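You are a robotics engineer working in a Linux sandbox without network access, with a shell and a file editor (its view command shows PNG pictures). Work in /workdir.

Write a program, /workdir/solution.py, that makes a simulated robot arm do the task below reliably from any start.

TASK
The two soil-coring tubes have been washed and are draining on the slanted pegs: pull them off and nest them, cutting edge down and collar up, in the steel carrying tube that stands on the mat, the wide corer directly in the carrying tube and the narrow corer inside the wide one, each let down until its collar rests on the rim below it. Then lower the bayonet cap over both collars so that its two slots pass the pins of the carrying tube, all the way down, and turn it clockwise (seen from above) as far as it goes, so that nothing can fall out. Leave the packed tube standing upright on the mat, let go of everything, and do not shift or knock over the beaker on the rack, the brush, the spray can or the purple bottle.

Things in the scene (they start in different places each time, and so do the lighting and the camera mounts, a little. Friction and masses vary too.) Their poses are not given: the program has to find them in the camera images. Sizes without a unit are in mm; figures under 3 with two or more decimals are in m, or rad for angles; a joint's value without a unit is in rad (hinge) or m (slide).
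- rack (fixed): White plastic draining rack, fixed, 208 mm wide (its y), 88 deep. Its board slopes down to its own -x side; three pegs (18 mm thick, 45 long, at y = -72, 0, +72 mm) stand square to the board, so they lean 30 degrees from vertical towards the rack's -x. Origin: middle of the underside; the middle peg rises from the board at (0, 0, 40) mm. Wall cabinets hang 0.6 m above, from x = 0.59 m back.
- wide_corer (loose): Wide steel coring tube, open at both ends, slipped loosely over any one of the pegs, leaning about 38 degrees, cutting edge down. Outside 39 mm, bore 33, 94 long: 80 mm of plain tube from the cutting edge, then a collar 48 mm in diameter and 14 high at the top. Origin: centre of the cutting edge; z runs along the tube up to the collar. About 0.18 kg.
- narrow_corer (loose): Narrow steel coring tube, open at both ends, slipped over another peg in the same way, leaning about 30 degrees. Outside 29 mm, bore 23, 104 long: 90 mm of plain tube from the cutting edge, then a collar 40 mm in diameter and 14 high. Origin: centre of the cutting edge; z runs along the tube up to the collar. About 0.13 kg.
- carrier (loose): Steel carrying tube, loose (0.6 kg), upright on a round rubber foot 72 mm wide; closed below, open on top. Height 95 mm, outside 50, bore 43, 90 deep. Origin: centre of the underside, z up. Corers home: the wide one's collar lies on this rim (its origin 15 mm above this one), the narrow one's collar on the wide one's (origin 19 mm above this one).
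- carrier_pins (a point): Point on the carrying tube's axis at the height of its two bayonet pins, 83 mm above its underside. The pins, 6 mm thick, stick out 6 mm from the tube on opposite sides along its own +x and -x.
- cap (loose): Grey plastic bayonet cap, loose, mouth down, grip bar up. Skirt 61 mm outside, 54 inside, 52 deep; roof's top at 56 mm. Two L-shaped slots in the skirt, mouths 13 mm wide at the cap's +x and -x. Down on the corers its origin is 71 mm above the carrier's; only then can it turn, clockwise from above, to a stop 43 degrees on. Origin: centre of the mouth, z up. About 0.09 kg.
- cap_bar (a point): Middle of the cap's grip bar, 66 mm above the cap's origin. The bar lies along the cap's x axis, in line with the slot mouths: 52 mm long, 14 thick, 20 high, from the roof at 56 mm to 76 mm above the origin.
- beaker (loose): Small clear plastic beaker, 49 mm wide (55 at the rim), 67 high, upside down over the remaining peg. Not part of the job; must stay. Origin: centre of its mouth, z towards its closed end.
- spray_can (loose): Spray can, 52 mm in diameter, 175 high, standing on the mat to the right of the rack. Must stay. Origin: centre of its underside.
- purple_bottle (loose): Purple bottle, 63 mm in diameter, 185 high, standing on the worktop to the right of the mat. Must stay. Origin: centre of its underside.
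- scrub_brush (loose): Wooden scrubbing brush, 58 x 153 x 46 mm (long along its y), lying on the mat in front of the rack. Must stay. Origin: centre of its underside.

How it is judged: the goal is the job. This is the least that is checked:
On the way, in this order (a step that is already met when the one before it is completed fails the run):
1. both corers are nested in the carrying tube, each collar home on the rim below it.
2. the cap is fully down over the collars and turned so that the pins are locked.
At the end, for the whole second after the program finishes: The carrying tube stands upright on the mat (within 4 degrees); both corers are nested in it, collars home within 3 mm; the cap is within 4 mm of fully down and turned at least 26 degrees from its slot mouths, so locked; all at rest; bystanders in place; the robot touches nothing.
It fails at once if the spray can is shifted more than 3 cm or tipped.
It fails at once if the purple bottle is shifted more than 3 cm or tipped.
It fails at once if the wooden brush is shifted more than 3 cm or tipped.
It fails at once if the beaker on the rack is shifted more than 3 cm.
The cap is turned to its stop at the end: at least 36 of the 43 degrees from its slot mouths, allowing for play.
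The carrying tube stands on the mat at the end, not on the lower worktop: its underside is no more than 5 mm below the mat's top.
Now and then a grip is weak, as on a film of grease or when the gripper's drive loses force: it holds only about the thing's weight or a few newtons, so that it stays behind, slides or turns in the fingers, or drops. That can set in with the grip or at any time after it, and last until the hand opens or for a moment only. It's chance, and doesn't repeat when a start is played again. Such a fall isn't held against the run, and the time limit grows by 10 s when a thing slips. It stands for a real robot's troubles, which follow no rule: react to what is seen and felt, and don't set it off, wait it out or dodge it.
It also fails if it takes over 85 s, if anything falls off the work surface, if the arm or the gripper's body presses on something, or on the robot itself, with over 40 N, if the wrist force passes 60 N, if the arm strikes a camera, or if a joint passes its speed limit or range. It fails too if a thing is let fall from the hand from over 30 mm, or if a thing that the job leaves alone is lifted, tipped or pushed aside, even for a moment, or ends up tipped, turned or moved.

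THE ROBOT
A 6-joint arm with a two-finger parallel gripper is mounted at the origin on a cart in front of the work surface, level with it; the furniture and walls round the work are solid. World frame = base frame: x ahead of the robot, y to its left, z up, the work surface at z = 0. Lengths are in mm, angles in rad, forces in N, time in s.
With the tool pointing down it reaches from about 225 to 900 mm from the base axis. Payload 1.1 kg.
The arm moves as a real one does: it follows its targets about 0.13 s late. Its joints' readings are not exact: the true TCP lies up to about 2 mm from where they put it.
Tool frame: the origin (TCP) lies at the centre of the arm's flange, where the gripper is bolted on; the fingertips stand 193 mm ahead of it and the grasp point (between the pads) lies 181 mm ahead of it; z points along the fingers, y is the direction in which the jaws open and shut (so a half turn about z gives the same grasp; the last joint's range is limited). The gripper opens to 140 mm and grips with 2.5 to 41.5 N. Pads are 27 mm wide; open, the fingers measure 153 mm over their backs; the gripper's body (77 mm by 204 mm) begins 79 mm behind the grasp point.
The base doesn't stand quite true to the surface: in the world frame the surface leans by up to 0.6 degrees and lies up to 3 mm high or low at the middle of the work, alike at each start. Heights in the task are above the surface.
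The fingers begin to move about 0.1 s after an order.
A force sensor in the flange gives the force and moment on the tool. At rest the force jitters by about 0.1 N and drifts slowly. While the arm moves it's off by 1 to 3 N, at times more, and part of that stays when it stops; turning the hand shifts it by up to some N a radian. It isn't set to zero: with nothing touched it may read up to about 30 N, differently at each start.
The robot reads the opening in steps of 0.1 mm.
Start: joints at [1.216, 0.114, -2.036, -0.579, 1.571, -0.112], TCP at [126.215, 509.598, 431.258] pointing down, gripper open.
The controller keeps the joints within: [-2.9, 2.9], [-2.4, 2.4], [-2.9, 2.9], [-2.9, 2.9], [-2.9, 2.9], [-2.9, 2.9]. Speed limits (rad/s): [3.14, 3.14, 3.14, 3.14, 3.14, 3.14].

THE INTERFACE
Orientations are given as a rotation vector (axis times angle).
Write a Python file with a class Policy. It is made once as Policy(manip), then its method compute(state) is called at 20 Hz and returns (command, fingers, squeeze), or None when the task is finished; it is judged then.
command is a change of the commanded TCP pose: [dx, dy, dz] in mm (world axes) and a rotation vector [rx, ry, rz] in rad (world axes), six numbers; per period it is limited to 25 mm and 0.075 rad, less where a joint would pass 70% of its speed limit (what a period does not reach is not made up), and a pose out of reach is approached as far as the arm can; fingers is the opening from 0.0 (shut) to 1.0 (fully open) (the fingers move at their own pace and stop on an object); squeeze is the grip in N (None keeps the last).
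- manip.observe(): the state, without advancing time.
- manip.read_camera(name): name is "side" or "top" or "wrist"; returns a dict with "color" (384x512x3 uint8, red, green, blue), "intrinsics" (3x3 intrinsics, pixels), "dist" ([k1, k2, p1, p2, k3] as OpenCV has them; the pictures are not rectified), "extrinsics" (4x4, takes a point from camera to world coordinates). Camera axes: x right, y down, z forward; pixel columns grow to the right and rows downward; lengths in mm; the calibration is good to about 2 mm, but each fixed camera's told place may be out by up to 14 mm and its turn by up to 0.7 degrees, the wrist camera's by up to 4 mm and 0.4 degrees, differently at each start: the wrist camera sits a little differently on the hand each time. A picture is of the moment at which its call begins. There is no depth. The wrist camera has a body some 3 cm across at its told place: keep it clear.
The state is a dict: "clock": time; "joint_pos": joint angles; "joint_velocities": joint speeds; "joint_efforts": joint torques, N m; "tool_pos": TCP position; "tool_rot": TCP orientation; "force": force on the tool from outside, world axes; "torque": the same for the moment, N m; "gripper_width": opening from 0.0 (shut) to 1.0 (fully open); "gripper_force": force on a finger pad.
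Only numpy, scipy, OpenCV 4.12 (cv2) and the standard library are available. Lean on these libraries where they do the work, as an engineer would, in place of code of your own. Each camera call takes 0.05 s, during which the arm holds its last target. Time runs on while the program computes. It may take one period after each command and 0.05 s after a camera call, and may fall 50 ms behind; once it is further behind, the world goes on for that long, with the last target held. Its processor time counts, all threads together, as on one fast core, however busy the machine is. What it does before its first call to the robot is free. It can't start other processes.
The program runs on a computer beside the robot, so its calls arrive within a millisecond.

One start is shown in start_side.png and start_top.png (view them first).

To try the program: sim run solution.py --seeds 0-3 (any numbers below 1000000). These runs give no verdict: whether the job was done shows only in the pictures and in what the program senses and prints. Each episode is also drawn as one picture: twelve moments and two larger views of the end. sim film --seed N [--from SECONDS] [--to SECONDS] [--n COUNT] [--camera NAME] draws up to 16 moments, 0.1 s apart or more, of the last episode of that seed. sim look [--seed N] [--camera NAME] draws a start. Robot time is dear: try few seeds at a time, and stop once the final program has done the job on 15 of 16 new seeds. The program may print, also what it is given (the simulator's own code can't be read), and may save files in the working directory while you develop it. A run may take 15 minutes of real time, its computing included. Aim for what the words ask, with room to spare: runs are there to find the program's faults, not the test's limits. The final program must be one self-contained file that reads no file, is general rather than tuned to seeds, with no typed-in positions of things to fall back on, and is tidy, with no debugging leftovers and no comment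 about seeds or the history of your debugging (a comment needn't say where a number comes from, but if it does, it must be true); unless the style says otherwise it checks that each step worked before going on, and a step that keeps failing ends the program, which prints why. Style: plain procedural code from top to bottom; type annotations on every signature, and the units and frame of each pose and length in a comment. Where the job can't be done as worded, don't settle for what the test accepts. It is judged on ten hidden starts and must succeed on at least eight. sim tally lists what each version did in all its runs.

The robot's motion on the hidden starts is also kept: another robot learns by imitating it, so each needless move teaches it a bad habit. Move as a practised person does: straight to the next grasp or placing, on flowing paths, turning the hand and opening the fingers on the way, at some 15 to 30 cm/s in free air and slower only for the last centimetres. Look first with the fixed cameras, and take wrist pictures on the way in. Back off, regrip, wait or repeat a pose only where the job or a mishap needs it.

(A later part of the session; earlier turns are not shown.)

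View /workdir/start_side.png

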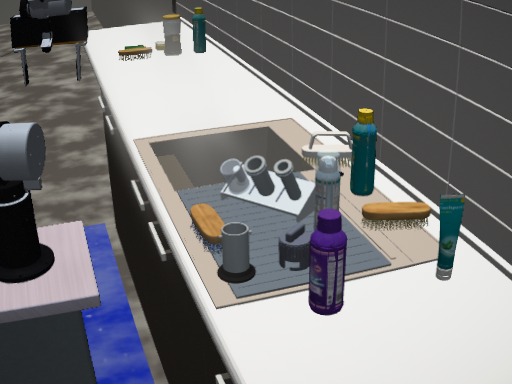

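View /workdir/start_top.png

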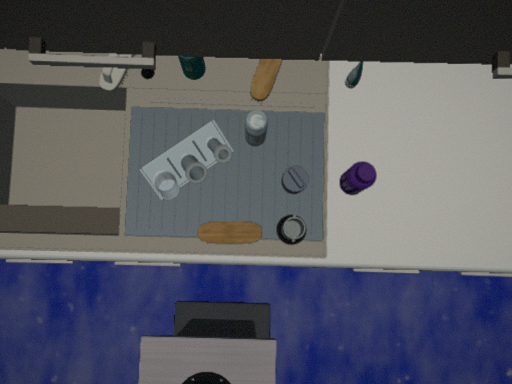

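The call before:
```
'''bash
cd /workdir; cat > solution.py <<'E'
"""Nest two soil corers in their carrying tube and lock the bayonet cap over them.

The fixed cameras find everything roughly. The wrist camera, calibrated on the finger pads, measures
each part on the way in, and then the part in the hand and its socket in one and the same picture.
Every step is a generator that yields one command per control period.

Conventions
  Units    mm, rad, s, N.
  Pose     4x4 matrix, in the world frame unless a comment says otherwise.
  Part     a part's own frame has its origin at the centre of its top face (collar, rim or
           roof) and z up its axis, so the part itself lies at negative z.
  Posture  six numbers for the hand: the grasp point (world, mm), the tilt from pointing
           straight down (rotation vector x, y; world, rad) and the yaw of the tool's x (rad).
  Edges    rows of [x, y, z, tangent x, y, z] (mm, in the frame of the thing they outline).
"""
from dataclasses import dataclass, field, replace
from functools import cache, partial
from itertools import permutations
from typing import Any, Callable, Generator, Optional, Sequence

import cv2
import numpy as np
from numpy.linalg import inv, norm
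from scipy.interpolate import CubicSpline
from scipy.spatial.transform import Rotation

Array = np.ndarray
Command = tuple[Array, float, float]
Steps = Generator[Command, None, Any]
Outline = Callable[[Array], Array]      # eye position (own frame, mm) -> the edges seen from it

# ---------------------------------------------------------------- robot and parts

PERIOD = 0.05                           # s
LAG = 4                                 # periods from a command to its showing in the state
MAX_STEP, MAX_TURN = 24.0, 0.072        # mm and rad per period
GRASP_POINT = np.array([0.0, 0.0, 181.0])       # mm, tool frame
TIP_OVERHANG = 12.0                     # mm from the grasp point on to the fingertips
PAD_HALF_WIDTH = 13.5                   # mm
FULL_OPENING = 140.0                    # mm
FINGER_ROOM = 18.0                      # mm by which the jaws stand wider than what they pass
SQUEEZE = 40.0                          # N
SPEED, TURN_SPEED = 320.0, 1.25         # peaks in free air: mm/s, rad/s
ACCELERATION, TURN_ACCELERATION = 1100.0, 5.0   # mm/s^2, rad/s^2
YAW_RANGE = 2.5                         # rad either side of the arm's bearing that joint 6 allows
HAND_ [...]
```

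View /workdir/d/b.png

```text
0.74 0.79 0.64 0.65 0.65 t 0.68 [ 1.9 -1.7  1.3]
0.69 0.73 0.73 0.54 0.64 t 0.64 [ 1.4  1.5 -0.8]
0.72 0.77 0.64 0.69 0.72 t 0.69 [-0.4 -1.3  0.3]
0.72 0.76 0.60 0.62 0.60 t 0.73 [ 2.4 -1.3 -0.6]
0.69 0.75 0.73 0.67 0.69 t 0.73 [-1.  -0.7 -3. ]
0.70 0.79 0.69 0.63 0.66 t 0.69 [-3.1 -1.6 -1.6]
0.69 0.78 0.66 0.65 0.69 t 0.78 [-0.   0.4  1. ]
0.72 0.74 0.66 0.63 0.64 t 0.77 [-0.  -1.8  3. ]
0.70 0.71 0.65 0.66 0.68 t 0.73 [0.7 0.6 0.8]
0.71 0.73 0.63 0.62 0.66 t 0.71 [-0.3 -3.  -0.5]
0.70 0.80 0.72 0.51 0.67 t 0.77 [ 2.2  1.4 -3.4]
0.69 0.74 0.64 0.72 0.62 t 0.79 [ 2.7 -2.  -1.5]
seed 1: ran (25.05 s, 0.6 s of it while the program computed)
  peaks : {'wrist_N': 7.28, 'joint_speed': 0.38}
    pin 41
    DONE at 23.8
seed 2: ran (28.36 s, 0.61 s of it while the program computed)
  peaks : {'wrist_N': 10.38, 'joint_speed': 0.46}
    pin 40
    DONE at 27.1
seed 3: ran (26.61 s, 0.56 s of it while the program computed)
  peaks : {'wrist_N': 7.0, 'joint_speed': 0.37}
    pin 42
    DONE at 25.3
seed 4: ran (30.57 s, 0.53 s of it while the program computed)
  peaks : {'wrist_N': 9.07, 'joint_speed': 0.41}
    pin 15
    cap: it has turned only 15 degrees
    pin 42
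    DONE at 29.3
4 run
```

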